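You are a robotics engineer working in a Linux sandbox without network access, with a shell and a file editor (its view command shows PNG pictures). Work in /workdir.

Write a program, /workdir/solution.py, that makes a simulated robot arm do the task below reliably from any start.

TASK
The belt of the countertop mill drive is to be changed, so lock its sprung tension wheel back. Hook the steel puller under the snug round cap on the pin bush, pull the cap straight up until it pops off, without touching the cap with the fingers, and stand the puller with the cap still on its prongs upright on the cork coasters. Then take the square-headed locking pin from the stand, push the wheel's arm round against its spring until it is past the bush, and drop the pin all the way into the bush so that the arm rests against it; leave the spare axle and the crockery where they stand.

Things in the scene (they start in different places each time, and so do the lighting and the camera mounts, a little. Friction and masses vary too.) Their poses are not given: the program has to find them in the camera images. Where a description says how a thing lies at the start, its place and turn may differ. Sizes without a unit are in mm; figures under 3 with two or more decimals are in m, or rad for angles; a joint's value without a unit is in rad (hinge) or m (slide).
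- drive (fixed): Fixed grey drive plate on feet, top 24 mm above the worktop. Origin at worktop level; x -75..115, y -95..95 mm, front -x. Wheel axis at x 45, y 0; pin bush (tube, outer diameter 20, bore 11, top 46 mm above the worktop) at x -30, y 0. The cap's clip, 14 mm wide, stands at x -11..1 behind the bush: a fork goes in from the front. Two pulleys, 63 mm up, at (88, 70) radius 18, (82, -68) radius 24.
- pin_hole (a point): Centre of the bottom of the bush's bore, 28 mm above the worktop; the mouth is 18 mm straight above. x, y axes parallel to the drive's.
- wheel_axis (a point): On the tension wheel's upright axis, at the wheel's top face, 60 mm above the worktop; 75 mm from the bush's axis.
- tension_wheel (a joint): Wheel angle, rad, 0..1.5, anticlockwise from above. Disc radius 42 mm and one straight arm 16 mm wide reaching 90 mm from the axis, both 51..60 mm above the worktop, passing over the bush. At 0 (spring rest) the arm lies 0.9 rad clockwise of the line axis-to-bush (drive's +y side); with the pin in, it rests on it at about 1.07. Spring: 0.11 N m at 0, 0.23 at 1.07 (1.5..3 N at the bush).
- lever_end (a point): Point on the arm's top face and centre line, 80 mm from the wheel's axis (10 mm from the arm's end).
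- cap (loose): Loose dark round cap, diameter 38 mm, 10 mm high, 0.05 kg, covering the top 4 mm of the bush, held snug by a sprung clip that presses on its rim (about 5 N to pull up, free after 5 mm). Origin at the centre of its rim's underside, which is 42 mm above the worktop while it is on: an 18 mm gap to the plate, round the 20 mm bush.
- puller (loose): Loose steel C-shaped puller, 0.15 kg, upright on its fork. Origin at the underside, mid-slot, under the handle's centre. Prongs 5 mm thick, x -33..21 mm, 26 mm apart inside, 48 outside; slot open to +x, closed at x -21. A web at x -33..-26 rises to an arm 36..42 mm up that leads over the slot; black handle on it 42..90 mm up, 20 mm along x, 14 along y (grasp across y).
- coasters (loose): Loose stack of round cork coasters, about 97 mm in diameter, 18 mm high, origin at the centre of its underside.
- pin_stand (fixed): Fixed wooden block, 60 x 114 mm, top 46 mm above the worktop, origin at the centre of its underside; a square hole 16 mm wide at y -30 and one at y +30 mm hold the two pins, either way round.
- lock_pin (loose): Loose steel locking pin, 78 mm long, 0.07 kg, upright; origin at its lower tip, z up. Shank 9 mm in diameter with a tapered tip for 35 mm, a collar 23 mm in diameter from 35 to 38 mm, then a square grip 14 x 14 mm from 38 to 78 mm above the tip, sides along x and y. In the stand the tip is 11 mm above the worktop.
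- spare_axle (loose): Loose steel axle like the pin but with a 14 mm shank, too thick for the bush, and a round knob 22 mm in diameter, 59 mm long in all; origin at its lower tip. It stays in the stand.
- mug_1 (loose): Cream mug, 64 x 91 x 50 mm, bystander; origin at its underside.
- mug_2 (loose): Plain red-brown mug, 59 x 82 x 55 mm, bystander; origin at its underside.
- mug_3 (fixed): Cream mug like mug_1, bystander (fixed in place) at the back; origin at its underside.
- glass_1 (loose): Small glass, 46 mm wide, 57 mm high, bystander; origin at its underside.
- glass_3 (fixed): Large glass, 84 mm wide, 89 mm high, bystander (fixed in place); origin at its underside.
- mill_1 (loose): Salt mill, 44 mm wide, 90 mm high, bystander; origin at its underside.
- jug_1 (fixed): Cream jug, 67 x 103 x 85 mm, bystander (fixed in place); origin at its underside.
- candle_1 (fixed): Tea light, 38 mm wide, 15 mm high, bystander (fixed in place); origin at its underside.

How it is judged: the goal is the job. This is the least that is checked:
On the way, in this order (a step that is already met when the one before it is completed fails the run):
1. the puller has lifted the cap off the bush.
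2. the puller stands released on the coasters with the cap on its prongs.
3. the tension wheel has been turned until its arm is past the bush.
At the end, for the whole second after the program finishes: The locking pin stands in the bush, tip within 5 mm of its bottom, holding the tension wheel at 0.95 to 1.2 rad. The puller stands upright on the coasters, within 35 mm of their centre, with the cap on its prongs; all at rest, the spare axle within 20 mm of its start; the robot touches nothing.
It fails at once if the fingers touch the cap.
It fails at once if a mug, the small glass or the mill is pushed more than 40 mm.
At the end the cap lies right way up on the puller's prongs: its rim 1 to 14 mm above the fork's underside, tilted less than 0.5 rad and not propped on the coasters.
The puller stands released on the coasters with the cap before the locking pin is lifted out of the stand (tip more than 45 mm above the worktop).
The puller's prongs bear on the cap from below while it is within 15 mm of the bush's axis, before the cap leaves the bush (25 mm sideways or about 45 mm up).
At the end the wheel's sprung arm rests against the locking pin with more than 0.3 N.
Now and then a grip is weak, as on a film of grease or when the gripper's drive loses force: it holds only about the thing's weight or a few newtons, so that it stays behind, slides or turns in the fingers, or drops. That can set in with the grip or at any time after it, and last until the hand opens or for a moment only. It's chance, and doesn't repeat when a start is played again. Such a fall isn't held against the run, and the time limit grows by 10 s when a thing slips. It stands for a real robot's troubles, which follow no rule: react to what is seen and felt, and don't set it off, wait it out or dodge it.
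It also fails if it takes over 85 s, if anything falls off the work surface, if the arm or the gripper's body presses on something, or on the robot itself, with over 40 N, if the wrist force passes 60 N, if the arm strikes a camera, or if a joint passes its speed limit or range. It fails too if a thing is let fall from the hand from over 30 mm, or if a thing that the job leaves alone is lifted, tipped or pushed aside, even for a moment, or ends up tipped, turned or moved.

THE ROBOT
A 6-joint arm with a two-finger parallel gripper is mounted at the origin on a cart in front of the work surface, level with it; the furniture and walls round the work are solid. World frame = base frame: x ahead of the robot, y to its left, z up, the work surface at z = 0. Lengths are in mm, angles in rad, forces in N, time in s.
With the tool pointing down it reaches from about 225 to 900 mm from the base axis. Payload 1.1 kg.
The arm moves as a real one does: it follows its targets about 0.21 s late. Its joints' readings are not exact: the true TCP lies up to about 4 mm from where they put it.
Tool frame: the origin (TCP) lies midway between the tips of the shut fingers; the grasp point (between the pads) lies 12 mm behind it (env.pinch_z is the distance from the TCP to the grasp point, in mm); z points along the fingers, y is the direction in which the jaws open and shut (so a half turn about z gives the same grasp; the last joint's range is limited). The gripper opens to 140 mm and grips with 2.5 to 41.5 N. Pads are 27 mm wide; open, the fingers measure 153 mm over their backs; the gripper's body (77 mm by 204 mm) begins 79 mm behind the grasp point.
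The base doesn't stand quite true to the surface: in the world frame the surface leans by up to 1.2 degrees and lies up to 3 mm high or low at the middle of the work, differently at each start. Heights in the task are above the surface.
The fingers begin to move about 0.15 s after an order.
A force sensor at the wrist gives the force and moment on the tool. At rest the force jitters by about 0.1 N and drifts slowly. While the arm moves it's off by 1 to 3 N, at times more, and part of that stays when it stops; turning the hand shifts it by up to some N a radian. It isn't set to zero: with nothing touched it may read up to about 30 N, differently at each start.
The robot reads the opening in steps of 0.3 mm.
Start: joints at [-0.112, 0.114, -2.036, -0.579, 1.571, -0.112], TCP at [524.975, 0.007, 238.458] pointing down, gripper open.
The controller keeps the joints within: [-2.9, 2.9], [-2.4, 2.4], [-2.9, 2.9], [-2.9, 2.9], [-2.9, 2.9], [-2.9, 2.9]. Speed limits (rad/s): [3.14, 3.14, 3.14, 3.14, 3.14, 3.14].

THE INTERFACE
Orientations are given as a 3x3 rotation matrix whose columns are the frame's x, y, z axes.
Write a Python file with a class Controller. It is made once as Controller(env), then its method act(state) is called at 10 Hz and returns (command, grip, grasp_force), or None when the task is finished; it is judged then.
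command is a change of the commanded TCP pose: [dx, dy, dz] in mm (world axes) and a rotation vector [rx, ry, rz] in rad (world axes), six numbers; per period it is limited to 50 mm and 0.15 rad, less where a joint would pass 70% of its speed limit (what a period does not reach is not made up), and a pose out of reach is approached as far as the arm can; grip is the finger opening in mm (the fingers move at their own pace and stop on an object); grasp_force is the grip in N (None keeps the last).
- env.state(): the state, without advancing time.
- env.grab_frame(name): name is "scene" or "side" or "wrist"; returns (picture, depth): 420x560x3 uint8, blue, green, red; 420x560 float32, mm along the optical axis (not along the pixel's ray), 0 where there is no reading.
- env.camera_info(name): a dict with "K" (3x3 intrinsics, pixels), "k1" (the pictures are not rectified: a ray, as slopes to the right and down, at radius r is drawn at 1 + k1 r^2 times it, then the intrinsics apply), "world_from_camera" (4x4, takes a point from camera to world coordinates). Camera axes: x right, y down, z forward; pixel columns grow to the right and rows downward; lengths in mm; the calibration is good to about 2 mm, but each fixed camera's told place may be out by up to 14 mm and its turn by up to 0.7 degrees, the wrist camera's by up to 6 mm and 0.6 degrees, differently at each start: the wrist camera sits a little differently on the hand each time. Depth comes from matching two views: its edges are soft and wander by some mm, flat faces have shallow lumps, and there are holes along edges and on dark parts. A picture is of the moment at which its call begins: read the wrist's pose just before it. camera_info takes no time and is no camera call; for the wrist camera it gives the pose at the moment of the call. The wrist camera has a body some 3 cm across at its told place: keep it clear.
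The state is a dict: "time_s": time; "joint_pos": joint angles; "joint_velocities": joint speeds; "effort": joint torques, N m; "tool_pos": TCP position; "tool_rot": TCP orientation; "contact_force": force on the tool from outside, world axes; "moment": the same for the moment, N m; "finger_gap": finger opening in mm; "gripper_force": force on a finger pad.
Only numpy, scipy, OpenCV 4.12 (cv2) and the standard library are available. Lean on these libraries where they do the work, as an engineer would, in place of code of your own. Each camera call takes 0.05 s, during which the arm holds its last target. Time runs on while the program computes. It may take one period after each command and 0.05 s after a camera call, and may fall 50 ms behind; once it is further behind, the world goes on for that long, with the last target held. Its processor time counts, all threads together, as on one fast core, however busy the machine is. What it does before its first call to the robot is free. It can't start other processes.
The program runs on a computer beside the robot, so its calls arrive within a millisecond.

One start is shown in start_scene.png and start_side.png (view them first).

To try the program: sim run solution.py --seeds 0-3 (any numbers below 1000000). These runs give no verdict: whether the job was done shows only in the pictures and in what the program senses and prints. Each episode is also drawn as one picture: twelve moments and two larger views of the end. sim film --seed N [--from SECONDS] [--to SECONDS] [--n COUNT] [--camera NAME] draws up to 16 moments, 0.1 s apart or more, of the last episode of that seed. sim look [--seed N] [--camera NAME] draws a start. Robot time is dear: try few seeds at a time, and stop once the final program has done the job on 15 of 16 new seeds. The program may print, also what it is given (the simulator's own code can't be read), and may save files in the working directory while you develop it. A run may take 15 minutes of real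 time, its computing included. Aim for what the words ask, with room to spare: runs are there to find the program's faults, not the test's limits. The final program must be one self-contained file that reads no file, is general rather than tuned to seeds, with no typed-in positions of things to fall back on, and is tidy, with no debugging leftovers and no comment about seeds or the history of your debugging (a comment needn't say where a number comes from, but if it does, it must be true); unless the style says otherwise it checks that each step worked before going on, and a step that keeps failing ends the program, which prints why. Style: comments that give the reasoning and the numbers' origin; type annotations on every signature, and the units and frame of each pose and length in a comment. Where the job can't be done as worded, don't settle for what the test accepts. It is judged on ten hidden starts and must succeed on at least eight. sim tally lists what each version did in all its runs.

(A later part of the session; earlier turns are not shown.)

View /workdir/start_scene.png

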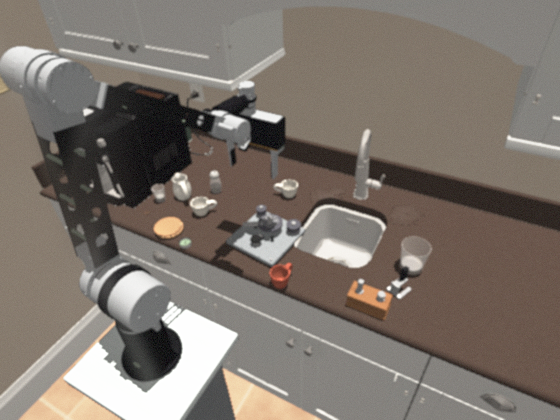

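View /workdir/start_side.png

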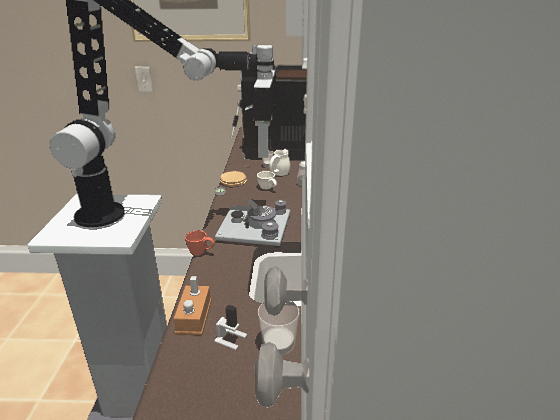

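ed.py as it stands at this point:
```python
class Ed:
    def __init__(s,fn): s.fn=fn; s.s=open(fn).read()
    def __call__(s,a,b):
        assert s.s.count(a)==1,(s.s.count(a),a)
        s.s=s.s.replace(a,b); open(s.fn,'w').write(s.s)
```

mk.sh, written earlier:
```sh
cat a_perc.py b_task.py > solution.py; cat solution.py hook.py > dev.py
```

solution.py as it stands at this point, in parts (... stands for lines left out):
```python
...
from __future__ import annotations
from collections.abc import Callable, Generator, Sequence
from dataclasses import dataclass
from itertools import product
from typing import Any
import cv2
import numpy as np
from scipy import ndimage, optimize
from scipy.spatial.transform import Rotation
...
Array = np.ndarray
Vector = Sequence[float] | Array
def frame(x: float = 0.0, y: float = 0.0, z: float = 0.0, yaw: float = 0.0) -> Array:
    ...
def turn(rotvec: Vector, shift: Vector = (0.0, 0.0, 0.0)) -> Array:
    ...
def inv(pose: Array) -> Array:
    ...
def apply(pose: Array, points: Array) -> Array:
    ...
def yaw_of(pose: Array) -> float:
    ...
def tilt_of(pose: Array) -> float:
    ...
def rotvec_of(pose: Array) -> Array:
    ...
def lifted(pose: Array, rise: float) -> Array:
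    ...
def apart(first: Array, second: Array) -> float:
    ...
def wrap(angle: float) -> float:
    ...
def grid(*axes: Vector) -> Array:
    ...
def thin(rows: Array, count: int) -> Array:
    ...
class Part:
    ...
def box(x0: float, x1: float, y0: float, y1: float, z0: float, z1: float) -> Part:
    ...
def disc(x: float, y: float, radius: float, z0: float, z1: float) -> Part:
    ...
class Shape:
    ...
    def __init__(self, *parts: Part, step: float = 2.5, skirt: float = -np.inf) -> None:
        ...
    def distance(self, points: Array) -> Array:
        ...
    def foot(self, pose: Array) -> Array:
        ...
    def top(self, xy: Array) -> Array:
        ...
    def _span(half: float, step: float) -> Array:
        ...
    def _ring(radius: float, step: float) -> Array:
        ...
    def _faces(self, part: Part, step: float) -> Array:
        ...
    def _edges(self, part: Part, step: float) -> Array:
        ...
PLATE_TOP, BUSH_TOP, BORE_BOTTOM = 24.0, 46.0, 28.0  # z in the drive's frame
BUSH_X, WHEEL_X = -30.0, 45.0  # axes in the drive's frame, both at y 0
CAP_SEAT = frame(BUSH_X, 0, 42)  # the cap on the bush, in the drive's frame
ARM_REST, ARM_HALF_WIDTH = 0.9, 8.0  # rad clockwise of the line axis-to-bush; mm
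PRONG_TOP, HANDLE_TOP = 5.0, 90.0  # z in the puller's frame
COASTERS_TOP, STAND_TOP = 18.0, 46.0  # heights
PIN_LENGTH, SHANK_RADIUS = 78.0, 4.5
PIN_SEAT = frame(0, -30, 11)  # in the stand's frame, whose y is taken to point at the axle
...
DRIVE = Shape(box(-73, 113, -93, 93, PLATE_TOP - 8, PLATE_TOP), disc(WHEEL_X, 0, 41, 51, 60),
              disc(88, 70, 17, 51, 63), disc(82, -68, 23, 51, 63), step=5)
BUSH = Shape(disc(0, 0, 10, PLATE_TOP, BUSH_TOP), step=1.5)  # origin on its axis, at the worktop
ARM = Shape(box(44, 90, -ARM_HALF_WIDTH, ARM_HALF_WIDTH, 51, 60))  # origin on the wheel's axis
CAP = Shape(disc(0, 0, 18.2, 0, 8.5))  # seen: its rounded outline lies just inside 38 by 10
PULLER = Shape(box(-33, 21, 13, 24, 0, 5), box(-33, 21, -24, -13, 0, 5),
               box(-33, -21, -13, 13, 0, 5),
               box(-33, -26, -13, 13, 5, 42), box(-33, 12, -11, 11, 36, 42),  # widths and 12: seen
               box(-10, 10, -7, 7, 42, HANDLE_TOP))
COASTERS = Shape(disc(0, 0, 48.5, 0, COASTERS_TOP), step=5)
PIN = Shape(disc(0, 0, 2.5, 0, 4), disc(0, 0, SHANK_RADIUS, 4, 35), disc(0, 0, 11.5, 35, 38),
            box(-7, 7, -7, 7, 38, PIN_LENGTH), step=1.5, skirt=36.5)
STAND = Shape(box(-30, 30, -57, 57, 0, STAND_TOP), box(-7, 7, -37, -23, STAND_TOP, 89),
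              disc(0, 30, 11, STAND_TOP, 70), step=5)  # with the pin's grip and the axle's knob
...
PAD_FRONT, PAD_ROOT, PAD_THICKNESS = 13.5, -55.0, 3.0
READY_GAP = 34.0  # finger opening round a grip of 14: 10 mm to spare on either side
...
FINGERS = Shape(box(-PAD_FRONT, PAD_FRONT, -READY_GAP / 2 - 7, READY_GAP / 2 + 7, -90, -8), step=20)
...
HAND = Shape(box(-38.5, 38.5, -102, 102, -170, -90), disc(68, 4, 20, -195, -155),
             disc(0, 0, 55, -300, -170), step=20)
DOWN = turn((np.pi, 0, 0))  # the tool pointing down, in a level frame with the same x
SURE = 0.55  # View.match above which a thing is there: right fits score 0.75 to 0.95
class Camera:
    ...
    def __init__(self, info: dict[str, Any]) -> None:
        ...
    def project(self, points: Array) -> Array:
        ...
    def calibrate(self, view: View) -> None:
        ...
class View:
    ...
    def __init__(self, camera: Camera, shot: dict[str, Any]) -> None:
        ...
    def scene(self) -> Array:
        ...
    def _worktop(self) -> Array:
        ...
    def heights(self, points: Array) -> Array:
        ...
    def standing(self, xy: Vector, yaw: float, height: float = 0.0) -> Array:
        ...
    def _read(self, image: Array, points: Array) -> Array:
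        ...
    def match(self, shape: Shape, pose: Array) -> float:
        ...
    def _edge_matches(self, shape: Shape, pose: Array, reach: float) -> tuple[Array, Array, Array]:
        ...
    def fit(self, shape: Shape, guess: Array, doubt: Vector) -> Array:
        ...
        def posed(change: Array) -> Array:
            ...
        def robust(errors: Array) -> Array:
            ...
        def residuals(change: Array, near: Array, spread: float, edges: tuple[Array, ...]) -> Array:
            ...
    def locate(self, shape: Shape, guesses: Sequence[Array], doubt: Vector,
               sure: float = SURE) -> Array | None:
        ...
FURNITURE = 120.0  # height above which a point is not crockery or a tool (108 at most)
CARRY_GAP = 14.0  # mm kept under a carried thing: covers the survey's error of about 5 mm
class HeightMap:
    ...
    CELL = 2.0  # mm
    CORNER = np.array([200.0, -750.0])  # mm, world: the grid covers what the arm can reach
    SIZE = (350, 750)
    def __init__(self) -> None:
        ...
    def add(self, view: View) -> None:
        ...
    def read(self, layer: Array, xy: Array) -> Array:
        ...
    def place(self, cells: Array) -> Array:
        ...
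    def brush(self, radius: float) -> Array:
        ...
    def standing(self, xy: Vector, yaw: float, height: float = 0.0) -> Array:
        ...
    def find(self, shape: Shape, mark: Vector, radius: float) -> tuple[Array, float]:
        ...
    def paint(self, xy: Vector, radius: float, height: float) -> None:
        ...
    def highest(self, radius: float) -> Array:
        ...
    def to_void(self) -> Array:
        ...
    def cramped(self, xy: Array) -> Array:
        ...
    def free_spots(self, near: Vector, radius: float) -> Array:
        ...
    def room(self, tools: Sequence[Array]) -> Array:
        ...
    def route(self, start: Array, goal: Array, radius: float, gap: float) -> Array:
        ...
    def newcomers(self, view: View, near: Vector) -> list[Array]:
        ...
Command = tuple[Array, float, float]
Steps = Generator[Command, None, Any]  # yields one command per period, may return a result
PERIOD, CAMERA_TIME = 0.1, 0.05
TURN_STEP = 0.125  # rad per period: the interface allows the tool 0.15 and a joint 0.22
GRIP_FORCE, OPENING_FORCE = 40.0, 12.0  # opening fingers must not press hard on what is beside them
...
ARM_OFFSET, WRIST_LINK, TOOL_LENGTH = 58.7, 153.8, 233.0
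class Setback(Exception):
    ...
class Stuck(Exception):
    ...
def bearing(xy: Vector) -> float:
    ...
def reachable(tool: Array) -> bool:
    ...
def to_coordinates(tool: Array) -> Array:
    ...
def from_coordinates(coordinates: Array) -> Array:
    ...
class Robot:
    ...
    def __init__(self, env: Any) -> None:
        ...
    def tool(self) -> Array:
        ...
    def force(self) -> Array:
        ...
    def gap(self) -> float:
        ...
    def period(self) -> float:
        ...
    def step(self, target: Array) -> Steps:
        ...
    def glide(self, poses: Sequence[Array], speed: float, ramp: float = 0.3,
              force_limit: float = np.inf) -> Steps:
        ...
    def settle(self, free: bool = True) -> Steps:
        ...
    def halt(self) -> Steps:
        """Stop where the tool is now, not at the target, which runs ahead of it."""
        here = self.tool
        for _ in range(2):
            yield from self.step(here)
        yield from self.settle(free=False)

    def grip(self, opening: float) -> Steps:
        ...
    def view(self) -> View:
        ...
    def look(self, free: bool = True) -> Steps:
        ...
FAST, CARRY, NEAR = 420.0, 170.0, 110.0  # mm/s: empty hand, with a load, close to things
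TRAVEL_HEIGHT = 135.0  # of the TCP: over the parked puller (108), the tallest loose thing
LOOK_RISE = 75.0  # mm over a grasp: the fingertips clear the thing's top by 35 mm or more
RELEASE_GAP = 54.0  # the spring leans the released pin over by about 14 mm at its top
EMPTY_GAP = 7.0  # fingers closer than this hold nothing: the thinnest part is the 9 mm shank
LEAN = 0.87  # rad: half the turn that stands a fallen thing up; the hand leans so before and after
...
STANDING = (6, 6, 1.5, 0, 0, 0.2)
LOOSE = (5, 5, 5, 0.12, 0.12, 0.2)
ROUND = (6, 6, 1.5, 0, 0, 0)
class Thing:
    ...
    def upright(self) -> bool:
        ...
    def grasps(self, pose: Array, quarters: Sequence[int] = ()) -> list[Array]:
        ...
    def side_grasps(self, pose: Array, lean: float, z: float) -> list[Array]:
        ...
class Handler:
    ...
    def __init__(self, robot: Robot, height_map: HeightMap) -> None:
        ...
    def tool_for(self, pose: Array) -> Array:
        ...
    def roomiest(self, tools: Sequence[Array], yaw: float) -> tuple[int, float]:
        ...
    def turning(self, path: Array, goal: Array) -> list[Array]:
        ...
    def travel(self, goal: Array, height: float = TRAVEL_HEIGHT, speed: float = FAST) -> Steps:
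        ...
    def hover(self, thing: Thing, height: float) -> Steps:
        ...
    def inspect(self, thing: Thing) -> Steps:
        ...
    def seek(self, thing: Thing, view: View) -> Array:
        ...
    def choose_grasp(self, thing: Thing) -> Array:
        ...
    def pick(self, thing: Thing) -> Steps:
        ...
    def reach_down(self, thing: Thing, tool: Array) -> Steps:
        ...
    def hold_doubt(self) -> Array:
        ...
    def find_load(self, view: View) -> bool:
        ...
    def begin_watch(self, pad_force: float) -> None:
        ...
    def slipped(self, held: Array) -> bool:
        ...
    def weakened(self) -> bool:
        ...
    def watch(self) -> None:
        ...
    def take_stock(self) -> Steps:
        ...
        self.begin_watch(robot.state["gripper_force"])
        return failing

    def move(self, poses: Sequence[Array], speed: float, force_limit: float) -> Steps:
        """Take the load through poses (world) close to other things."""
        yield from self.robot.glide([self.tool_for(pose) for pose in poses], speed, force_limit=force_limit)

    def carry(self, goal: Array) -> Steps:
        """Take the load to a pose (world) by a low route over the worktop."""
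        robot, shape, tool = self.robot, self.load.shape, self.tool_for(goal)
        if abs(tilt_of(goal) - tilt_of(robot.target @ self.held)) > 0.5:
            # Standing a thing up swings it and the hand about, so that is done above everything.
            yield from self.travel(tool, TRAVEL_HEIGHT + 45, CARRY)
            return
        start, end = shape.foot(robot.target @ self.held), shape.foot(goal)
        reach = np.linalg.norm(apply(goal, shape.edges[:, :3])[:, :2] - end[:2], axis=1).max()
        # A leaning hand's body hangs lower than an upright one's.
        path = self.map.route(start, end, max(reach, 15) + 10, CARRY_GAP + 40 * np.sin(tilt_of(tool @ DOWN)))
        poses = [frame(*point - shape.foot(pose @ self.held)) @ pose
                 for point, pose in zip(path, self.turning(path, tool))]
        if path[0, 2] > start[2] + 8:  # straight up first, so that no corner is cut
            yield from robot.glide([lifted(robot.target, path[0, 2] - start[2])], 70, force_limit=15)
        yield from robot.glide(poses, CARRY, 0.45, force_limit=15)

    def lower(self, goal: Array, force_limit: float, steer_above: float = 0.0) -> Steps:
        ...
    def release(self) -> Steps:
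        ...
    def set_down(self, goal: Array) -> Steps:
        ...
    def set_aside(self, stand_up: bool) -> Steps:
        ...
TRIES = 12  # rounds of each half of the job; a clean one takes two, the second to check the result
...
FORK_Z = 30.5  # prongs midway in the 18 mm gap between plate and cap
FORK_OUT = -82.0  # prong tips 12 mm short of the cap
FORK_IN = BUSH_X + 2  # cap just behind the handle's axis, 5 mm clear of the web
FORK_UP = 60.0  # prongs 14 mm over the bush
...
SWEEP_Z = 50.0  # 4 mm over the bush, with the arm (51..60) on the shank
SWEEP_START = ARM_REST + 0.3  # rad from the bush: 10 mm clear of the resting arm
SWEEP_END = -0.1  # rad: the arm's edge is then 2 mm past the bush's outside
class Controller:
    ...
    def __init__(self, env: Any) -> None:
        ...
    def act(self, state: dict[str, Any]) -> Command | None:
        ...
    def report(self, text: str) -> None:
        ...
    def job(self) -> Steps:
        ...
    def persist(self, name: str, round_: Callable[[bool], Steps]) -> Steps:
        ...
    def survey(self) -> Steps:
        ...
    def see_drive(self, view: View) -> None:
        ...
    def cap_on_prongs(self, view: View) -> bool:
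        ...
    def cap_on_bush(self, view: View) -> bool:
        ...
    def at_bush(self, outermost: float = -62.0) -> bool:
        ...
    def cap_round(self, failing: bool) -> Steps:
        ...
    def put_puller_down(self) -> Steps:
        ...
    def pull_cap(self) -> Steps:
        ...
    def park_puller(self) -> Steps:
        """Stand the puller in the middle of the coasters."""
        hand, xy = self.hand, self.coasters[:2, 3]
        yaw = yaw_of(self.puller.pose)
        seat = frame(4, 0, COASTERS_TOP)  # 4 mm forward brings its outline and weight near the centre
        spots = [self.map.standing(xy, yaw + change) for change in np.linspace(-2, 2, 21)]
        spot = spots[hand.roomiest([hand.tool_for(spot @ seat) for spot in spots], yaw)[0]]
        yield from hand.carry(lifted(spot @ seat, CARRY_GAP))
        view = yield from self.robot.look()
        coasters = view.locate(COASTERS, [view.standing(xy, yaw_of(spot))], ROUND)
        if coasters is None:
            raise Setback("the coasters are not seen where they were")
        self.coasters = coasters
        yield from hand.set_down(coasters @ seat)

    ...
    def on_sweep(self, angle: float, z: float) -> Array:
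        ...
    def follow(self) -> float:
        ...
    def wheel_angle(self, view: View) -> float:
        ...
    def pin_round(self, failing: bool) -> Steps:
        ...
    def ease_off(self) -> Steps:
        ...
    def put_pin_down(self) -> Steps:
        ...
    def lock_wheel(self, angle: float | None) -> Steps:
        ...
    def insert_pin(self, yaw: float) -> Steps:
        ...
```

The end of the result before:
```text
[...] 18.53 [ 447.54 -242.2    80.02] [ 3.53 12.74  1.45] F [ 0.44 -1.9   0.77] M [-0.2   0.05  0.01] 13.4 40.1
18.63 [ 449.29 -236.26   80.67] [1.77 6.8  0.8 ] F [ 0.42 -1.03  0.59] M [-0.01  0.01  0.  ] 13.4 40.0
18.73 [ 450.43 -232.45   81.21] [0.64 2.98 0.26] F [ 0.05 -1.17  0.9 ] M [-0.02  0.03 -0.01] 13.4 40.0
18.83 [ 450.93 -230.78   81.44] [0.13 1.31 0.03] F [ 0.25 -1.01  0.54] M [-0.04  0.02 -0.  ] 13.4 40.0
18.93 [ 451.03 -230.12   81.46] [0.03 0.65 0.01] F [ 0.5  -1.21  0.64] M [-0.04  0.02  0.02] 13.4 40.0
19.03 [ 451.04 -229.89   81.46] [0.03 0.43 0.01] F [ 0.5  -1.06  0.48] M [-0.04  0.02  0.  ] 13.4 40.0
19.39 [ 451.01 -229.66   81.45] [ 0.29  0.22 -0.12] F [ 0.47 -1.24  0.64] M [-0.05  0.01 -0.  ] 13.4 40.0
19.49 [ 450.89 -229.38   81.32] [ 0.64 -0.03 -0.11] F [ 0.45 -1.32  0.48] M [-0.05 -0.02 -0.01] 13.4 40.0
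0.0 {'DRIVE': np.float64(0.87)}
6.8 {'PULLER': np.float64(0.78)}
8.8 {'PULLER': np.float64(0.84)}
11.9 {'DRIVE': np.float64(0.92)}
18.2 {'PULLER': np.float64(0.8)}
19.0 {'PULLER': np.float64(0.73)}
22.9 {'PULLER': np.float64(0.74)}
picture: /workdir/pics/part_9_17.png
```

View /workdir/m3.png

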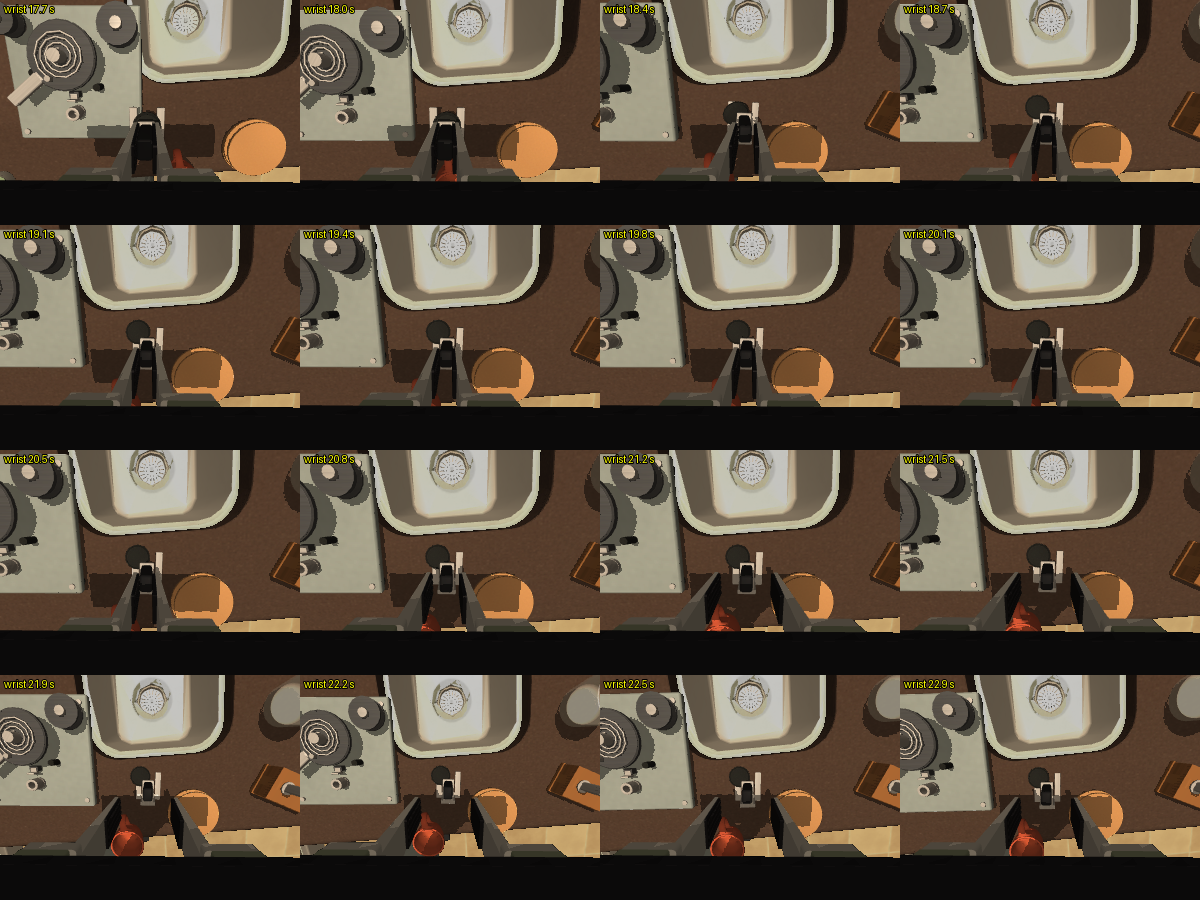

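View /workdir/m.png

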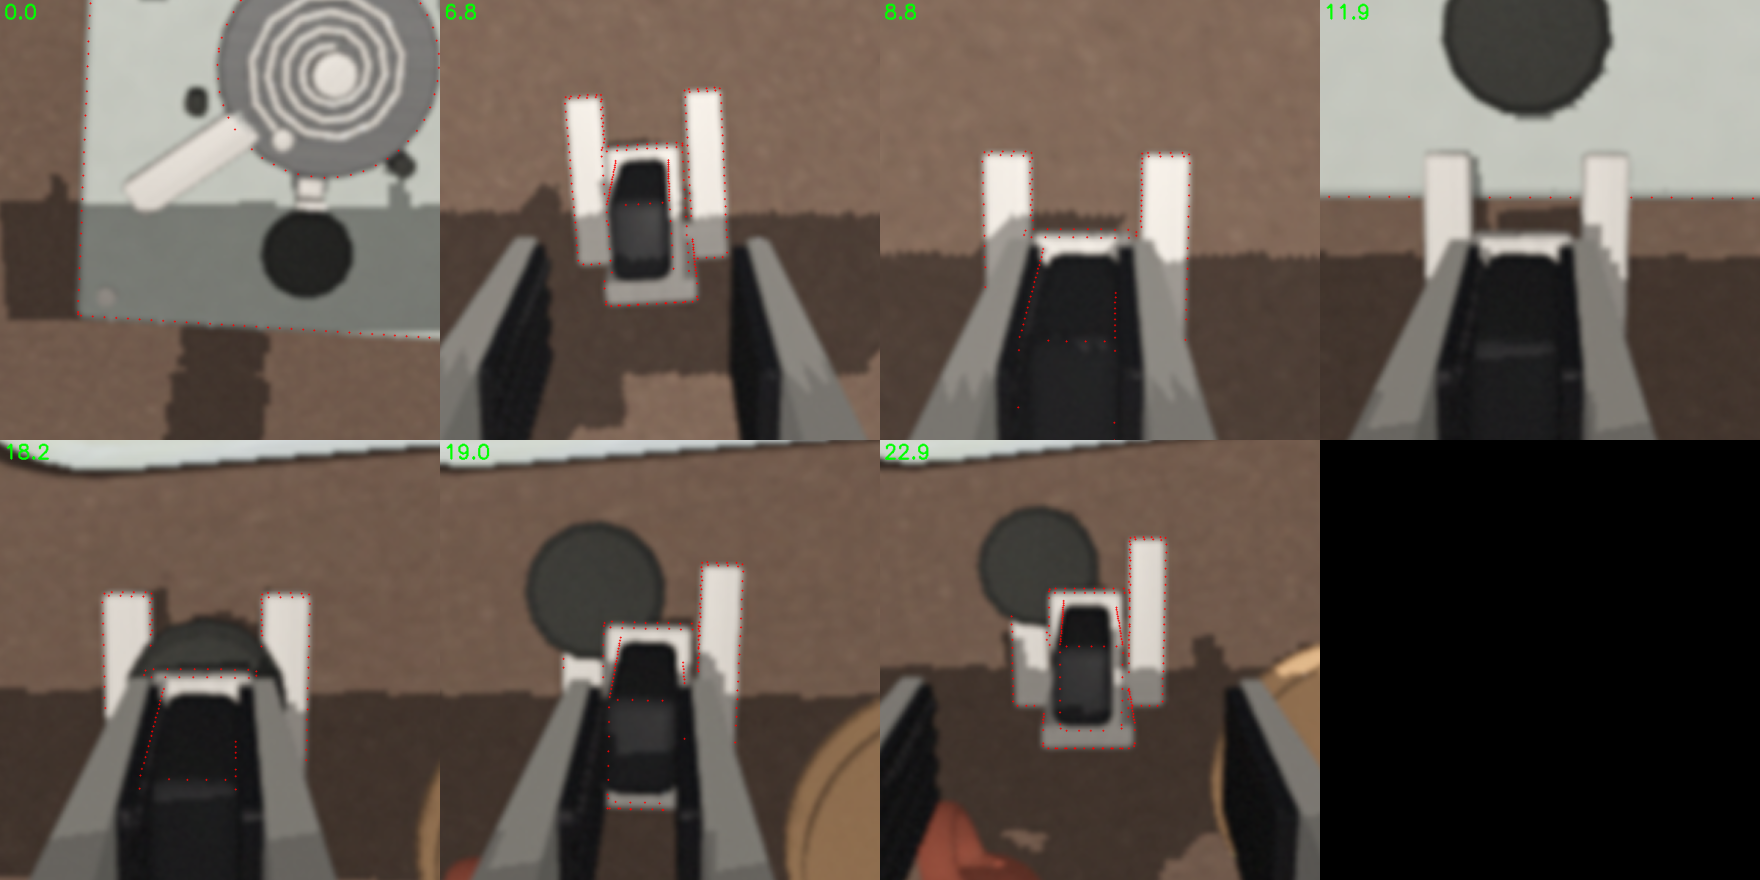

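```bash
cd /workdir; python3 - <<'E'
from ed import Ed
r=Ed('b_task.py')
r('''        """Stop where the tool is now, not at the target, which runs ahead of it."""
        here = self.tool
        for _ in range(2):
            yield from self.step(here)
''','''        """Stop short of the target, which runs ahead of the tool: first at a third of that lead,
        about the braking distance, so as not to jerk back; then wherever the tool has got to."""
        yield from self.step(frame(*(self.target - self.tool)[:3, 3] / 3) @ self.tool)
        yield from self.step(self.tool)
''')
r("def carry(self, goal: Array) -> Steps:","def carry(self, goal: Array, speed: float = CARRY) -> Steps:")
r("TRAVEL_HEIGHT + 45, CARRY)","TRAVEL_HEIGHT + 45, speed)")
r("robot.glide(poses, CARRY, 0.45","robot.glide(poses, speed, 0.45")
r("hand.carry(lifted(spot @ seat, CARRY_GAP))","hand.carry(lifted(spot @ seat, CARRY_GAP), 130)  # slower: only friction holds the cap")
E
sh mk.sh; awk 'length>110{print FILENAME": "FNR": "length}' solution.py; cat solution.py | sed -n '430,1300p'
```

```text
solution.py: 657: 111
solution.py: 830: 115
solution.py: 873: 115
solution.py: 1176: 114
solution.py: 1321: 115
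solution.py: 1349: 122
solution.py: 1363: 111
    def add(self, view: View) -> None:
        """Enter a view; the highest point of a cell counts."""
        points = view.scene()
        cells = ((points[:, :2] - self.CORNER) / self.CELL).astype(int)
        inside = ((cells >= 0) & (cells < self.SIZE)).all(1)
        np.maximum.at(self.heights, tuple(cells[inside].T), points[inside, 2].astype(np.float32))
        self.views.append(view)

    def read(self, layer: Array, xy: Array) -> Array:
        """A grid's values at world points (..., 2)."""
        cells = np.clip(((xy - self.CORNER) / self.CELL).astype(int), 0, np.array(self.SIZE) - 1)
        return layer[cells[..., 0], cells[..., 1]]

    def place(self, cells: Array) -> Array:
        """World x, y of the centres of cells (..., 2)."""
        return self.CORNER + (cells + 0.5) * self.CELL

    def brush(self, radius: float) -> Array:
        """A round kernel of the radius (mm)."""
        size = 2 * round(radius / self.CELL) + 1
        return cv2.getStructuringElement(cv2.MORPH_ELLIPSE, (size, size))

    def standing(self, xy: Vector, yaw: float, height: float = 0.0) -> Array:
        """As View.standing, by the view taken nearest to the place, which errs least there."""
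        view = min(self.views, key=lambda v: np.linalg.norm(v.pose[:2, 3] - xy))
        return view.standing(xy, yaw, height)

    def find(self, shape: Shape, mark: Vector, radius: float) -> tuple[Array, float]:
        """The likeliest pose of a thing that stands on the worktop, and its misfit (0..1).

        It is sought wherever there is a level patch like the one of `radius` on its top at
        `mark` (x, y in its own frame), by comparing its outline from above in every turn.
        """
        level = shape.top(np.array([mark], float))[0]
        brush = self.brush(radius).astype(np.float32)
        cover = cv2.filter2D((np.abs(self.heights - level) < 5).astype(np.float32), -1, brush / brush.sum())
        step = max(2.5, float((shape.high - shape.low)[:2].max()) / 30)
        samples = grid(*(np.arange(shape.low[k] - 6, shape.high[k] + 6, step) for k in range(2)))
        expected = np.maximum(shape.top(samples), 0)
        # Each level weighs by the root of its area, so that small tall features count.
        _, level_of, areas = np.unique(expected, return_inverse=True, return_counts=True)
        weights = areas[level_of] ** -0.5
        yaws = np.arange(0, 2 * np.pi, 0.1)
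        turned = np.stack([(samples - mark) @ frame(yaw=yaw)[:2, :2].T for yaw in yaws])
        tried = []
        for _ in range(6):
            cell = np.array(np.unravel_index(np.argmax(cover), self.SIZE))
            cv2.circle(cover, (int(cell[1]), int(cell[0])), int(radius / self.CELL) + 8, 0, -1)
            for xy in self.place(cell) + grid((-2.5, 0, 2.5), (-2.5, 0, 2.5)):
                seen = self.read(self.heights, xy + turned)
                errors = np.where(np.isfinite(seen), np.minimum(np.abs(seen - expected) / 10, 1), 0.5)
                misfits = errors @ weights / weights.sum()
                tried.append((misfits.min(), xy, yaws[misfits.argmin()]))
        misfit, xy, yaw = min(tried, key=lambda entry: entry[0])
        return self.standing(xy, yaw) @ frame(-mark[0], -mark[1]), float(misfit)

    def paint(self, xy: Vector, radius: float, height: float) -> None:
        """Set a round patch, when a thing has left it or come to stand on it."""
        row, column = ((np.asarray(xy) - self.CORNER) / self.CELL).astype(int).tolist()
        cv2.circle(self.heights, (column, row), round(radius / self.CELL), float(height), -1)

    def highest(self, radius: float) -> Array:
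        """The grid of the greatest height within the radius (mm) of each cell."""
        return cv2.dilate(np.maximum(self.heights, 0), self.brush(radius))

    def to_void(self) -> Array:
        """The grid of distances (mm) to the sink, the worktop's edge or a large unseen area."""
        solid = cv2.morphologyEx((self.heights > -10).astype(np.uint8), cv2.MORPH_CLOSE, self.brush(25))
        return cv2.distanceTransform(solid, cv2.DIST_L2, 3) * self.CELL

    def cramped(self, xy: Array) -> Array:
        """Whether at world points (..., 2) the hand, whose corners reach 109 mm, may not turn freely."""
        to_wall = cv2.distanceTransform((self.heights < FURNITURE).astype(np.uint8), cv2.DIST_L2, 3)
        return self.read(to_wall, xy) * self.CELL < 130

    def free_spots(self, near: Vector, radius: float) -> Array:
        """World x, y, nearest first and 40 mm apart, with bare worktop within the radius."""
        free = (self.highest(radius) < 8) & (self.to_void() > radius + 5)
        places, spots = self.place(np.argwhere(free)), []
        while len(places):
            spots.append(places[np.argmin(np.linalg.norm(places - near, axis=1))])
            places = places[np.linalg.norm(places - spots[-1], axis=1) > 40]
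        return np.array(spots)

    def room(self, tools: Sequence[Array]) -> Array:
        """For each tool pose, the gap (mm) round the hand's body, counted up to 30; negative if the
        body or the open fingers would strike something or the arm cannot take the pose."""
        cells = np.argwhere(self.heights[::2, ::2] > 10) * 2
        points = np.c_[self.place(cells), self.heights[tuple(cells.T)]]
        # Only the foot of the furniture is in view, so it is taken to go on upwards.
        walls = points[points[:, 2] > FURNITURE, :2]
        points = np.vstack([points, *(np.c_[walls, np.full(len(walls), z)] for z in range(120, 400, 40))])
        rooms = np.full(len(tools), -100.0)
        for index, tool in enumerate(tools):
            if reachable(tool):
                near = points[np.linalg.norm(points[:, :2] - tool[:2, 3], axis=1) < 320]
                near = apply(inv(tool), near + (0, 0, self.standing(tool[:2, 3], 0)[2, 3]))
                rooms[index] = HAND.distance(near).min(initial=30)
                rooms[index] -= 50 * (FINGERS.distance(near).min(initial=30) < 2.5)
        return rooms

    def route(self, start: Array, goal: Array, radius: float, gap: float) -> Array:
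        """World points for the foot of a carried thing of the radius, `gap` mm over what is below.

        A grip can fail at any time, so of a fan of curves this takes the one that stays lowest
        and best over solid worktop: the thing then has a short fall and can be picked up again.
        """
        u = np.linspace(0, 1, 50)[:, None]
        chord = goal[:2] - start[:2]
        bows = grid(*[np.linspace(-0.6, 0.6, 13)] * 2)
        aside = np.hstack([3 * u * (1 - u) ** 2, 3 * u ** 2 * (1 - u)]) @ bows.T  # cubic Bezier
        paths = start[:2] + u * chord + aside.T[..., None] * (-chord[1], chord[0])
        below, edge = self.read(self.highest(radius), paths), self.read(self.to_void(), paths)
        steps = np.linalg.norm(np.diff(paths, axis=1, prepend=paths[:, :1]), axis=2)
        risk = below / 25 + 8 * np.clip(1 - edge / 60, 0, 1) + 50 * self.cramped(paths)
        best = np.argmin((steps * (1 + risk)).sum(1))
        need = below[best] + gap + [self.standing(xy, 0)[2, 3] for xy in paths[best]]
        need[[0, -1]] = np.maximum(need[[0, -1]], (start[2], goal[2]))
        run = np.cumsum(steps[best])
        z = (need - 0.8 * np.abs(run[:, None] - run)).max(1)  # ramps of about 40 degrees
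        return np.vstack([np.c_[paths[best], z], goal])

    def newcomers(self, view: View, near: Vector) -> list[Array]:
        """Heaps of points (x, y, height) that the view shows and the map lacks, nearest first."""
        points = view.scene()
        points = points[(points[:, 2] > self.read(self.highest(6), points[:, :2]) + 3.5)
                        & (np.linalg.norm(points[:, :2] - near, axis=1) < 220)]
        marked = np.zeros(self.SIZE, np.uint8)
        cells = np.clip(((points[:, :2] - self.CORNER) / self.CELL).astype(int), 0, np.array(self.SIZE) - 1)
        marked[tuple(cells.T)] = 1
        labels, count = ndimage.label(cv2.dilate(marked, self.brush(4)))
        heaps = [points[labels[tuple(cells.T)] == label] for label in range(1, count + 1)]
        return sorted((heap for heap in heaps if len(heap) > 150),
                      key=lambda heap: np.linalg.norm(heap[:, :2].mean(0) - near))


# ------------------------------------------------------------------------------------ motion

Command = tuple[Array, float, float]
Steps = Generator[Command, None, Any]  # yields one command per period, may return a result
PERIOD, CAMERA_TIME = 0.1, 0.05
TURN_STEP = 0.125  # rad per period: the interface allows the tool 0.15 and a joint 0.22
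GRIP_FORCE, OPENING_FORCE = 40.0, 12.0  # opening fingers must not press hard on what is beside them
# The arm's links (mm), fitted to its joint and tool readings.
ARM_OFFSET, WRIST_LINK, TOOL_LENGTH = 58.7, 153.8, 233.0


class Setback(Exception):
    """A step went wrong in a way that another try may mend."""


class Stuck(Exception):
    """The job cannot be carried on."""


def bearing(xy: Vector) -> float:
    """The first joint's angle (rad) for a wrist at world x, y; a tool pointing down with this yaw
    has the last joint in the middle of its range."""
    return float(np.arctan2(xy[1], xy[0]) - np.arcsin(ARM_OFFSET / max(np.hypot(xy[0], xy[1]), 100)))


def reachable(tool: Array) -> bool:
    """Whether the arm takes a tool pose with its joints in range and its wrist clear of things."""
    wrist = tool[:3, 3] - TOOL_LENGTH * tool[:3, 2]
    outward, sideways = frame(yaw=bearing(wrist))[:3, :2].T
    link = np.cross(tool[:3, 2], sideways)  # the fifth joint's axis, from the fourth joint
    link /= np.linalg.norm(link) + 1e-9
    joint = wrist - WRIST_LINK * link
    last_joint = np.arctan2(link @ tool[:3, 1], link @ tool[:3, 0])
    lean = tilt_of(tool @ DOWN)
    # A leaning hand must not take the forearm out under the wall cabinets, which the map lacks.
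    reach = 740 if lean < 0.4 else 550
    return bool(abs(last_joint) < 2.82 - 0.4 * lean and lean < 1.05 and joint[2] > 150
                and 130 < joint @ outward < reach)


def to_coordinates(tool: Array) -> Array:
    """A tool pose as world x, y, z, yaw and a tilt vector; blending these never winds the
    last joint through its end stop."""
    middle = bearing(tool[:3, 3] - TOOL_LENGTH * tool[:3, 2])
    yaw = middle + wrap(yaw_of(tool @ DOWN) - middle)
    return np.r_[tool[:3, 3], yaw, rotvec_of(frame(yaw=-yaw) @ tool @ DOWN)[:2]]


def from_coordinates(coordinates: Array) -> Array:
    """The inverse of to_coordinates."""
    return frame(*coordinates[:4]) @ turn((*coordinates[4:], 0)) @ DOWN


class Robot:
    """Smooth moves, the gripper and the wrist camera. All poses here are the tool's, in the world."""

    def __init__(self, env: Any) -> None:
        self.env, self.state = env, env.state()
        self.camera = Camera(env.camera_info("wrist"))
        self.target = self.tool  # where the tool is meant to be
        self.trim = np.zeros(6)  # correction to be added to the next command
        self.opening = 140.0
        self.watch: Callable[[], None] | None = None  # run after each period; takes one picture

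    @property
    def tool(self) -> Array:
        """Where the joints say the tool is."""
        pose = frame(*self.state["tool_pos"])
        pose[:3, :3] = self.state["tool_rot"]
        return pose

    @property
    def force(self) -> Array:
        """The wrist force (N, world axes); it has an offset, so only changes mean anything."""
        return np.array(self.state["contact_force"], float)

    @property
    def gap(self) -> float:
        """The finger opening (mm)."""
        return float(self.state["finger_gap"])

    @property
    def period(self) -> float:
        """The time (s) from one command to the next."""
        return PERIOD + (CAMERA_TIME if self.watch else 0)

    def step(self, target: Array) -> Steps:
        """One period towards a pose close by. The step is cut to the interface's limits here,
        since what the interface cuts off would be lost without notice."""
        shift, rotation = target[:3, 3] - self.target[:3, 3], rotvec_of(target @ inv(self.target))
        share = 1 / max(1, np.linalg.norm(shift) / 46, np.linalg.norm(rotation) / 0.145)
        self.target = turn(share * rotation, self.target[:3, 3] + share * shift) @ turn(rotvec_of(self.target))
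        command, self.trim = share * np.r_[shift, rotation] + self.trim, np.zeros(6)
        yield command, self.opening, OPENING_FORCE if self.opening else GRIP_FORCE
        if self.watch:
            self.watch()

    def glide(self, poses: Sequence[Array], speed: float, ramp: float = 0.3,
              force_limit: float = np.inf) -> Steps:
        """Move through the poses at `speed` (mm/s); a force change over the limit (N) is a Setback.

        A running mean over `ramp` seconds eases the start and the end and rounds the corners.
        """
        knots = np.array([to_coordinates(pose) for pose in (self.target, *poses)])
        legs = np.diff(knots, axis=0)
        last_joint = np.abs(legs[:, 3] - np.diff([bearing(knot) for knot in knots]))
        periods = np.maximum(np.linalg.norm(legs[:, :3], axis=1) / (speed * self.period),
                             np.maximum(np.linalg.norm(legs[:, 3:], axis=1), 0.8 * last_joint) / TURN_STEP)
        times = np.r_[0, np.cumsum(periods + 1e-6)]
        width = max(round(ramp / self.period), 1)
        lagged = np.arange(1, np.ceil(times[-1]) + width)[:, None] - np.arange(width)
        start = self.force
        for coordinates in np.array([np.interp(lagged, times, knot).mean(1) for knot in knots.T]).T:
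            yield from self.step(from_coordinates(coordinates))
            if np.linalg.norm(self.force - start) > force_limit:
                raise Setback(f"something pushed back with more than {force_limit:.0f} N")

    def settle(self, free: bool = True) -> Steps:
        """Wait for the lagging arm to stop; if it is `free` of contact, trim off its droop."""
        for _ in range(8):
            before = self.tool
            yield from self.step(self.target)
            moved = apply(self.tool, np.eye(3) * 100) - apply(before, np.eye(3) * 100)
            if np.abs(moved).max() < 4 * self.period:
                break
        if free:
            shift, rotation = self.target[:3, 3] - self.tool[:3, 3], rotvec_of(self.target @ inv(self.tool))
            self.trim = np.r_[np.clip(shift / 2, -2, 2), np.clip(rotation / 2, -0.004, 0.004)]

    def halt(self) -> Steps:
        """Stop short of the target, which runs ahead of the tool: first at a third of that lead,
        about the braking distance, so as not to jerk back; then wherever the tool has got to."""
        yield from self.step(frame(*(self.target - self.tool)[:3, 3] / 3) @ self.tool)
        yield from self.step(self.tool)
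        yield from self.settle(free=False)
< truncated lines 279-608 >
...   return float(off[2])

    def release(self) -> Steps:
        """Open the fingers and rise clear."""
        robot = self.robot
        robot.watch, self.load = None, None
        for opening in robot.gap + np.array([4, 10, 18]):  # gently, lest the spring fling the pin
            robot.opening = opening
            yield from robot.step(robot.target)
        yield from robot.grip(RELEASE_GAP)
        yield from robot.glide([lifted(robot.target, LOOK_RISE)], 200)

    def set_down(self, goal: Array) -> Steps:
        """Put the load down at a pose (world) close below it and let go. Slipping no longer matters."""
        thing, self.robot.watch = self.load, None
        rise = min(3.0, thing.shape.foot(self.robot.target @ self.held)[2] - thing.shape.foot(goal)[2])
        yield from self.move([lifted(goal, max(rise, 1))], 50, 25)
        yield from self.robot.settle(free=False)
        yield from self.lower(goal, 2.5, steer_above=np.inf)
        thing.pose = goal
        yield from self.release()

    def set_aside(self, stand_up: bool) -> Steps:
        """Put the load on bare worktop close by, turned so that the next grasp is a good one."""
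        thing = self.load
        attitude = np.eye(4) if stand_up else turn(rotvec_of(thing.pose))
        attitude = frame(*-thing.shape.foot(attitude)) @ attitude
        here = thing.shape.foot(thing.pose)[:2]
        for xy in self.map.free_spots(here, 48):
            poses = [self.map.standing(xy, yaw) @ attitude for yaw in np.arange(0, 2 * np.pi, np.pi / 12)]
            grasps = [thing.grasps(pose) if stand_up else thing.side_grasps(pose, LEAN, thing.side_z[0])
                      for pose in poses]
            rooms = self.map.room([tools[0] for tools in grasps])
            # Keep a turn only if its neighbours would do too: the thing settles a little when let go.
            poses = [pose for pose, room in zip(poses, ndimage.minimum_filter1d(rooms, 3, mode="wrap"))
                     if room > 12]
            if poses:
                best, room = self.roomiest([self.tool_for(pose) for pose in poses],
                                           to_coordinates(self.robot.target)[3])
                if room > 10:
                    yield from self.carry(lifted(poses[best], CARRY_GAP))
                    view = yield from self.robot.look()
                    error = view.standing(xy, 0)[2, 3] - self.map.standing(xy, 0)[2, 3]
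                    yield from self.set_down(lifted(poses[best], error))
                    return
        raise Stuck(f"there is no free place to put the {thing.name} down")


# -------------------------------------------------------------------------------------- task

TRIES = 12  # rounds of each half of the job; a clean one takes two, the second to check the result
# The puller's origin in the drive's frame.
FORK_Z = 30.5  # prongs midway in the 18 mm gap between plate and cap
FORK_OUT = -82.0  # prong tips 12 mm short of the cap
FORK_IN = BUSH_X + 2  # cap just behind the handle's axis, 5 mm clear of the web
FORK_UP = 60.0  # prongs 14 mm over the bush
# The pin's tip on its way round the wheel's axis, at the bush's radius.
SWEEP_Z = 50.0  # 4 mm over the bush, with the arm (51..60) on the shank
SWEEP_START = ARM_REST + 0.3  # rad from the bush: 10 mm clear of the resting arm
SWEEP_END = -0.1  # rad: the arm's edge is then 2 mm past the bush's outside


class Controller:
    """Runs the job as one generator of commands.

    Each half of the job is a loop that first looks at how things stand and then does what is still
    missing, so the same code serves the first try, the check of the result and every recovery.
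    """

    def __init__(self, env: Any) -> None:
        self.robot, self.map = Robot(env), HeightMap()
        self.hand = Handler(self.robot, self.map)
        self.drive = self.coasters = self.pin_seat = np.eye(4)  # world; the survey fills these in
        # Fingertips 8 mm over the puller's arm. It can lie on its web, or on the handle's top and a
        # prong's tip or side.
        self.puller = Thing("puller", PULLER, 50, (68, 80), (0,), (
            np.eye(4), turn((0, -np.pi / 2, 0)), turn((0, 1.70, 0)), turn((1.77, 0, 0)), turn((-1.77, 0, 0))),
            np.eye(4))
        # Fingertips 6 mm over the pin's collar. It lies on the collar and the end of its grip (1.68 rad
        # from upright), or leans on something at any angle.
        self.pin = Thing("pin", PIN, 44, (55, 66, 76, 19), (0, 1, 2, 3), tuple(
            turn((0, lean, 0)) @ frame(yaw=roll)
            for lean, roll in product((0.2, 0.7, 1.2, 1.68, 2.0), (0, np.pi / 4))), np.eye(4))
        self.cap_off = False  # the cap has been seen on the prongs, off the bush
        self.swept = False  # the pin has been lowered behind the wheel's arm
        self.steps = self.job()

    def act(self, state: dict[str, Any]) -> Command | None:
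        """The next command, or None when the job is done or given up."""
        self.robot.state = state
        return next(self.steps, None)

    def report(self, text: str) -> None:
        """Print a line with the time."""
        print(f"{self.robot.state['time_s']:5.1f} s  {text}")

    def job(self) -> Steps:
        """The whole task."""
        try:
            yield from self.survey()
            yield from self.persist("removing the cap", self.cap_round)
            yield from self.persist("locking the wheel", self.pin_round)
        except Stuck as reason:
            self.report(f"giving up: {reason}")

    def persist(self, name: str, round_: Callable[[bool], Steps]) -> Steps:
        """Repeat a round until it finds its work done; it is told whether the grip is failing."""
        failing = False
        for _ in range(TRIES):
            try:
                if (yield from round_(failing)):
                    return
                failing = False
            except Setback as setback:
                self.report(f"setback: {setback}")
                failing |= yield from self.ease_off()
                failing |= yield from self.hand.take_stock()
                failing &= self.hand.load is not None
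        raise Stuck(f"{name} failed {TRIES} times")

    def survey(self) -> Steps:
        """Map the worktop from above, middle, left and right, and find the things in the map."""
        robot = self.robot
        robot.camera.calibrate(robot.view())
        self.map.add(robot.view())
        for y in (220, -330):  # each view takes in 700 mm along the worktop
            yield from robot.glide([frame(410, y, 240) @ DOWN], FAST, 0.4)
            self.map.add((yield from robot.look()))
        poses = []
        for name, shape, mark, radius in (("drive", DRIVE, (WHEEL_X, 0), 40), ("puller", PULLER, (0, 0), 7),
                                          ("coaster stack", COASTERS, (0, 0), 47),
                                          ("pin stand", STAND, PIN_SEAT[:2, 3], 7)):
            pose, misfit = self.map.find(shape, mark, radius)
            if misfit > 0.5:
                raise Stuck(f"the {name} was not found")
            self.report(f"{name} at {pose[:2, 3].round()}, yaw {yaw_of(pose):.2f} (misfit {misfit:.2f})")
            poses.append(pose)
        self.drive, self.puller.pose, self.coasters, stand = poses
        self.pin.pose = self.pin_seat = stand @ PIN_SEAT
        self.drive = self.map.views[0].fit(DRIVE, self.drive, STANDING)
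        # The puller is about to be moved, so it is no obstacle; its outline is within 37 mm.
        self.map.paint(PULLER.foot(self.puller.pose)[:2], 43, 0)
        robot.opening = READY_GAP

    def see_drive(self, view: View) -> None:
        """Measure the drive from where the arm is now, as the joints' errors vary with the place."""
        pose = view.locate(DRIVE, [view.standing(self.drive[:2, 3], yaw_of(self.drive))], (5, 5, 1.5, 0, 0, 0.03))
        if pose is None:
            raise Setback("the drive is not seen where it was")
        self.drive = pose

    # The cap.

    def cap_on_prongs(self, view: View) -> bool:
        """Whether the view shows the cap lying anywhere on the puller's prongs."""
        return any(view.match(CAP, self.puller.pose @ frame(x, y, PRONG_TOP)) > SURE
                   for x, y in product(range(-8, 13, 2), (-3, 0, 3)))

    def cap_on_bush(self, view: View) -> bool:
        """Whether the view shows the cap on the bush, home or resting on its top."""
        return any(view.match(CAP, self.drive @ CAP_SEAT @ frame(x, 0, z)) > SURE
                   for x, z in product((-4, -2, 0, 2), (0, 2, 4)))

    def at_bush(self, outermost: float = -62.0) -> bool:
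        """Whether the puller, at any height, faces the bush from no further out than an x (mm, drive's
        frame); by default that is as far as it can stand on the plate."""
        fork = inv(self.drive) @ self.puller.pose
        return bool(self.puller.upright and outermost < fork[0, 3] < -15 and abs(fork[1, 3]) < 8
                    and abs(yaw_of(fork)) < 0.4)

    def cap_round(self, failing: bool) -> Steps:
        """One round of pulling and parking the cap; returns True on finding that done."""
        hand, puller = self.hand, self.puller
        if failing:
            yield from self.put_puller_down()
            return False
        if hand.load is None:
            view = yield from hand.inspect(puller)
            if self.cap_off and not self.at_bush():
                if not (puller.upright and self.cap_on_prongs(view)):
                    raise Stuck("the cap has fallen off the prongs, and the fingers may not touch it")
                offset = apart(puller.pose, self.coasters)
                if offset < 20 and abs(view.heights(puller.pose[:3, 3]) - COASTERS_TOP) < 4:
                    self.report(f"the puller stands with the cap {offset:.0f} mm from the coasters' centre")
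                    # It is an obstacle from now on, and the pin no longer is.
                    self.map.paint(PULLER.foot(puller.pose)[:2], 38, COASTERS_TOP + HANDLE_TOP)
                    self.map.paint(self.pin.pose[:2, 3], 18, STAND_TOP)
                    return True
            yield from hand.pick(puller)
        if np.linalg.norm(rotvec_of(hand.held @ DOWN)) > 0.6:  # not the working grasp
            self.report("putting the puller down in a better position")
            yield from hand.set_aside(stand_up=abs(hand.held[2, 2]) > 0.4)
            return False
        if not self.cap_off or self.at_bush():
            yield from self.pull_cap()
        yield from self.park_puller()
        return False

    def put_puller_down(self) -> Steps:
        """Stand the puller at the nearest safe place, so that it can be gripped afresh."""
        hand, pose = self.hand, self.puller.pose
        xy = pose[:2, 3]
        if self.at_bush(-62 if self.cap_off else FORK_OUT - 8):
            # Round the bush it stands well on the plate, and a lifted cap comes down on the bush again.
            self.robot.watch = None
            self.see_drive(self.robot.view())
            x, _, z = (inv(self.drive) @ pose)[:3, 3]
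            z = FORK_UP if self.cap_off else z if x > FORK_IN - 5 else FORK_Z
            yield from hand.move([self.drive @ frame(at, 0, z) for at in (x, FORK_IN)], 60, 10)
            yield from hand.set_down(self.drive @ frame(FORK_IN, 0, PLATE_TOP))
        elif apart(pose, self.coasters) < 25:
            yield from hand.set_down(self.coasters @ frame(*(inv(self.coasters) @ pose)[:2, 3], COASTERS_TOP,
                                                           yaw_of(inv(self.coasters) @ pose)))
        elif (self.puller.upright and self.map.read(self.map.highest(38), PULLER.foot(pose)[:2]) < 8
              and self.map.read(self.map.to_void(), PULLER.foot(pose)[:2]) > 25):
            yield from hand.set_down(self.robot.view().standing(xy, yaw_of(pose)))
        else:
            yield from hand.set_aside(stand_up=abs(hand.held[2, 2]) > 0.4)

    def pull_cap(self) -> Steps:
        """Slide the fork under the cap from the front and pull straight up."""
        robot, hand = self.robot, self.hand
        if not self.at_bush():
            yield from hand.carry(self.drive @ frame(FORK_OUT, 0, FORK_Z + 6))  # 6: the survey's error
        view = yield from robot.look(free=not self.at_bush())
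        self.see_drive(view)
        x, _, z = (inv(self.drive) @ self.puller.pose)[:3, 3]
        if z < CAP_SEAT[2, 3] - PRONG_TOP or not self.at_bush():
            if not (self.at_bush() or self.cap_on_bush(view)):
                raise Stuck("the cap is neither on the bush nor on the prongs")
            yield from hand.move([self.drive @ frame(at, 0, FORK_Z) for at in (x, FORK_IN)], 45, 8)
            yield from robot.settle(free=False)
        # Slowly until the clip lets go (prongs at the rim, 5 mm of travel, the arm's give), lest it jump.
        yield from hand.move([self.drive @ frame(FORK_IN, 0, np.clip(z, 46, FORK_UP))], 14, 25)
        yield from hand.move([self.drive @ frame(FORK_IN, 0, FORK_UP)], 40, 25)
        if not self.cap_on_prongs((yield from robot.look())):
            yield from hand.move([self.drive @ frame(FORK_OUT, 0, FORK_UP)], 60, 10)
            self.cap_off = False
            raise Setback("the cap did not come up with the prongs")
        self.report("the cap is off")
        self.cap_off = True
        self.map.paint((self.drive @ CAP_SEAT)[:2, 3], 24, PLATE_TOP)
        self.map.paint((self.drive @ CAP_SEAT)[:2, 3], 12, BUSH_TOP)
        # Back away from the wheel, whose top is level with the fork.
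        yield from hand.move([self.drive @ frame(FORK_IN - 18, 0, FORK_UP)], 70, 10)

    def park_puller(self) -> Steps:
        """Stand the puller in the middle of the coasters."""
        hand, xy = self.hand, self.coasters[:2, 3]
        yaw = yaw_of(self.puller.pose)
        seat = frame(4, 0, COASTERS_TOP)  # 4 mm forward brings its outline and weight near the centre
        spots = [self.map.standing(xy, yaw + change) for change in np.linspace(-2, 2, 21)]
        spot = spots[hand.roomiest([hand.tool_for(spot @ seat) for spot in spots], yaw)[0]]
        yield from hand.carry(lifted(spot @ seat, CARRY_GAP), 130)  # slower: only friction holds the cap
        view = yield from self.robot.look()
        coasters = view.locate(COASTERS, [view.standing(xy, yaw_of(spot))], ROUND)
        if coasters is None:
            raise Setback("the coasters are not seen where they were")
        self.coasters = coasters
        yield from hand.set_down(coasters @ seat)

    # The pin.

    def on_sweep(self, angle: float, z: float) -> Array:
        """The place (world pose) at the bush's radius, `angle` rad clockwise of it, z in the drive."""
        radius = WHEEL_X - BUSH_X
        return self.drive @ frame(WHEEL_X - radius * np.cos(angle), radius * np.sin(angle), z)

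    @property
    def follow(self) -> float:
        """How far the hand turns with the wheel's arm: fully in the working grasp, so that the spring
```

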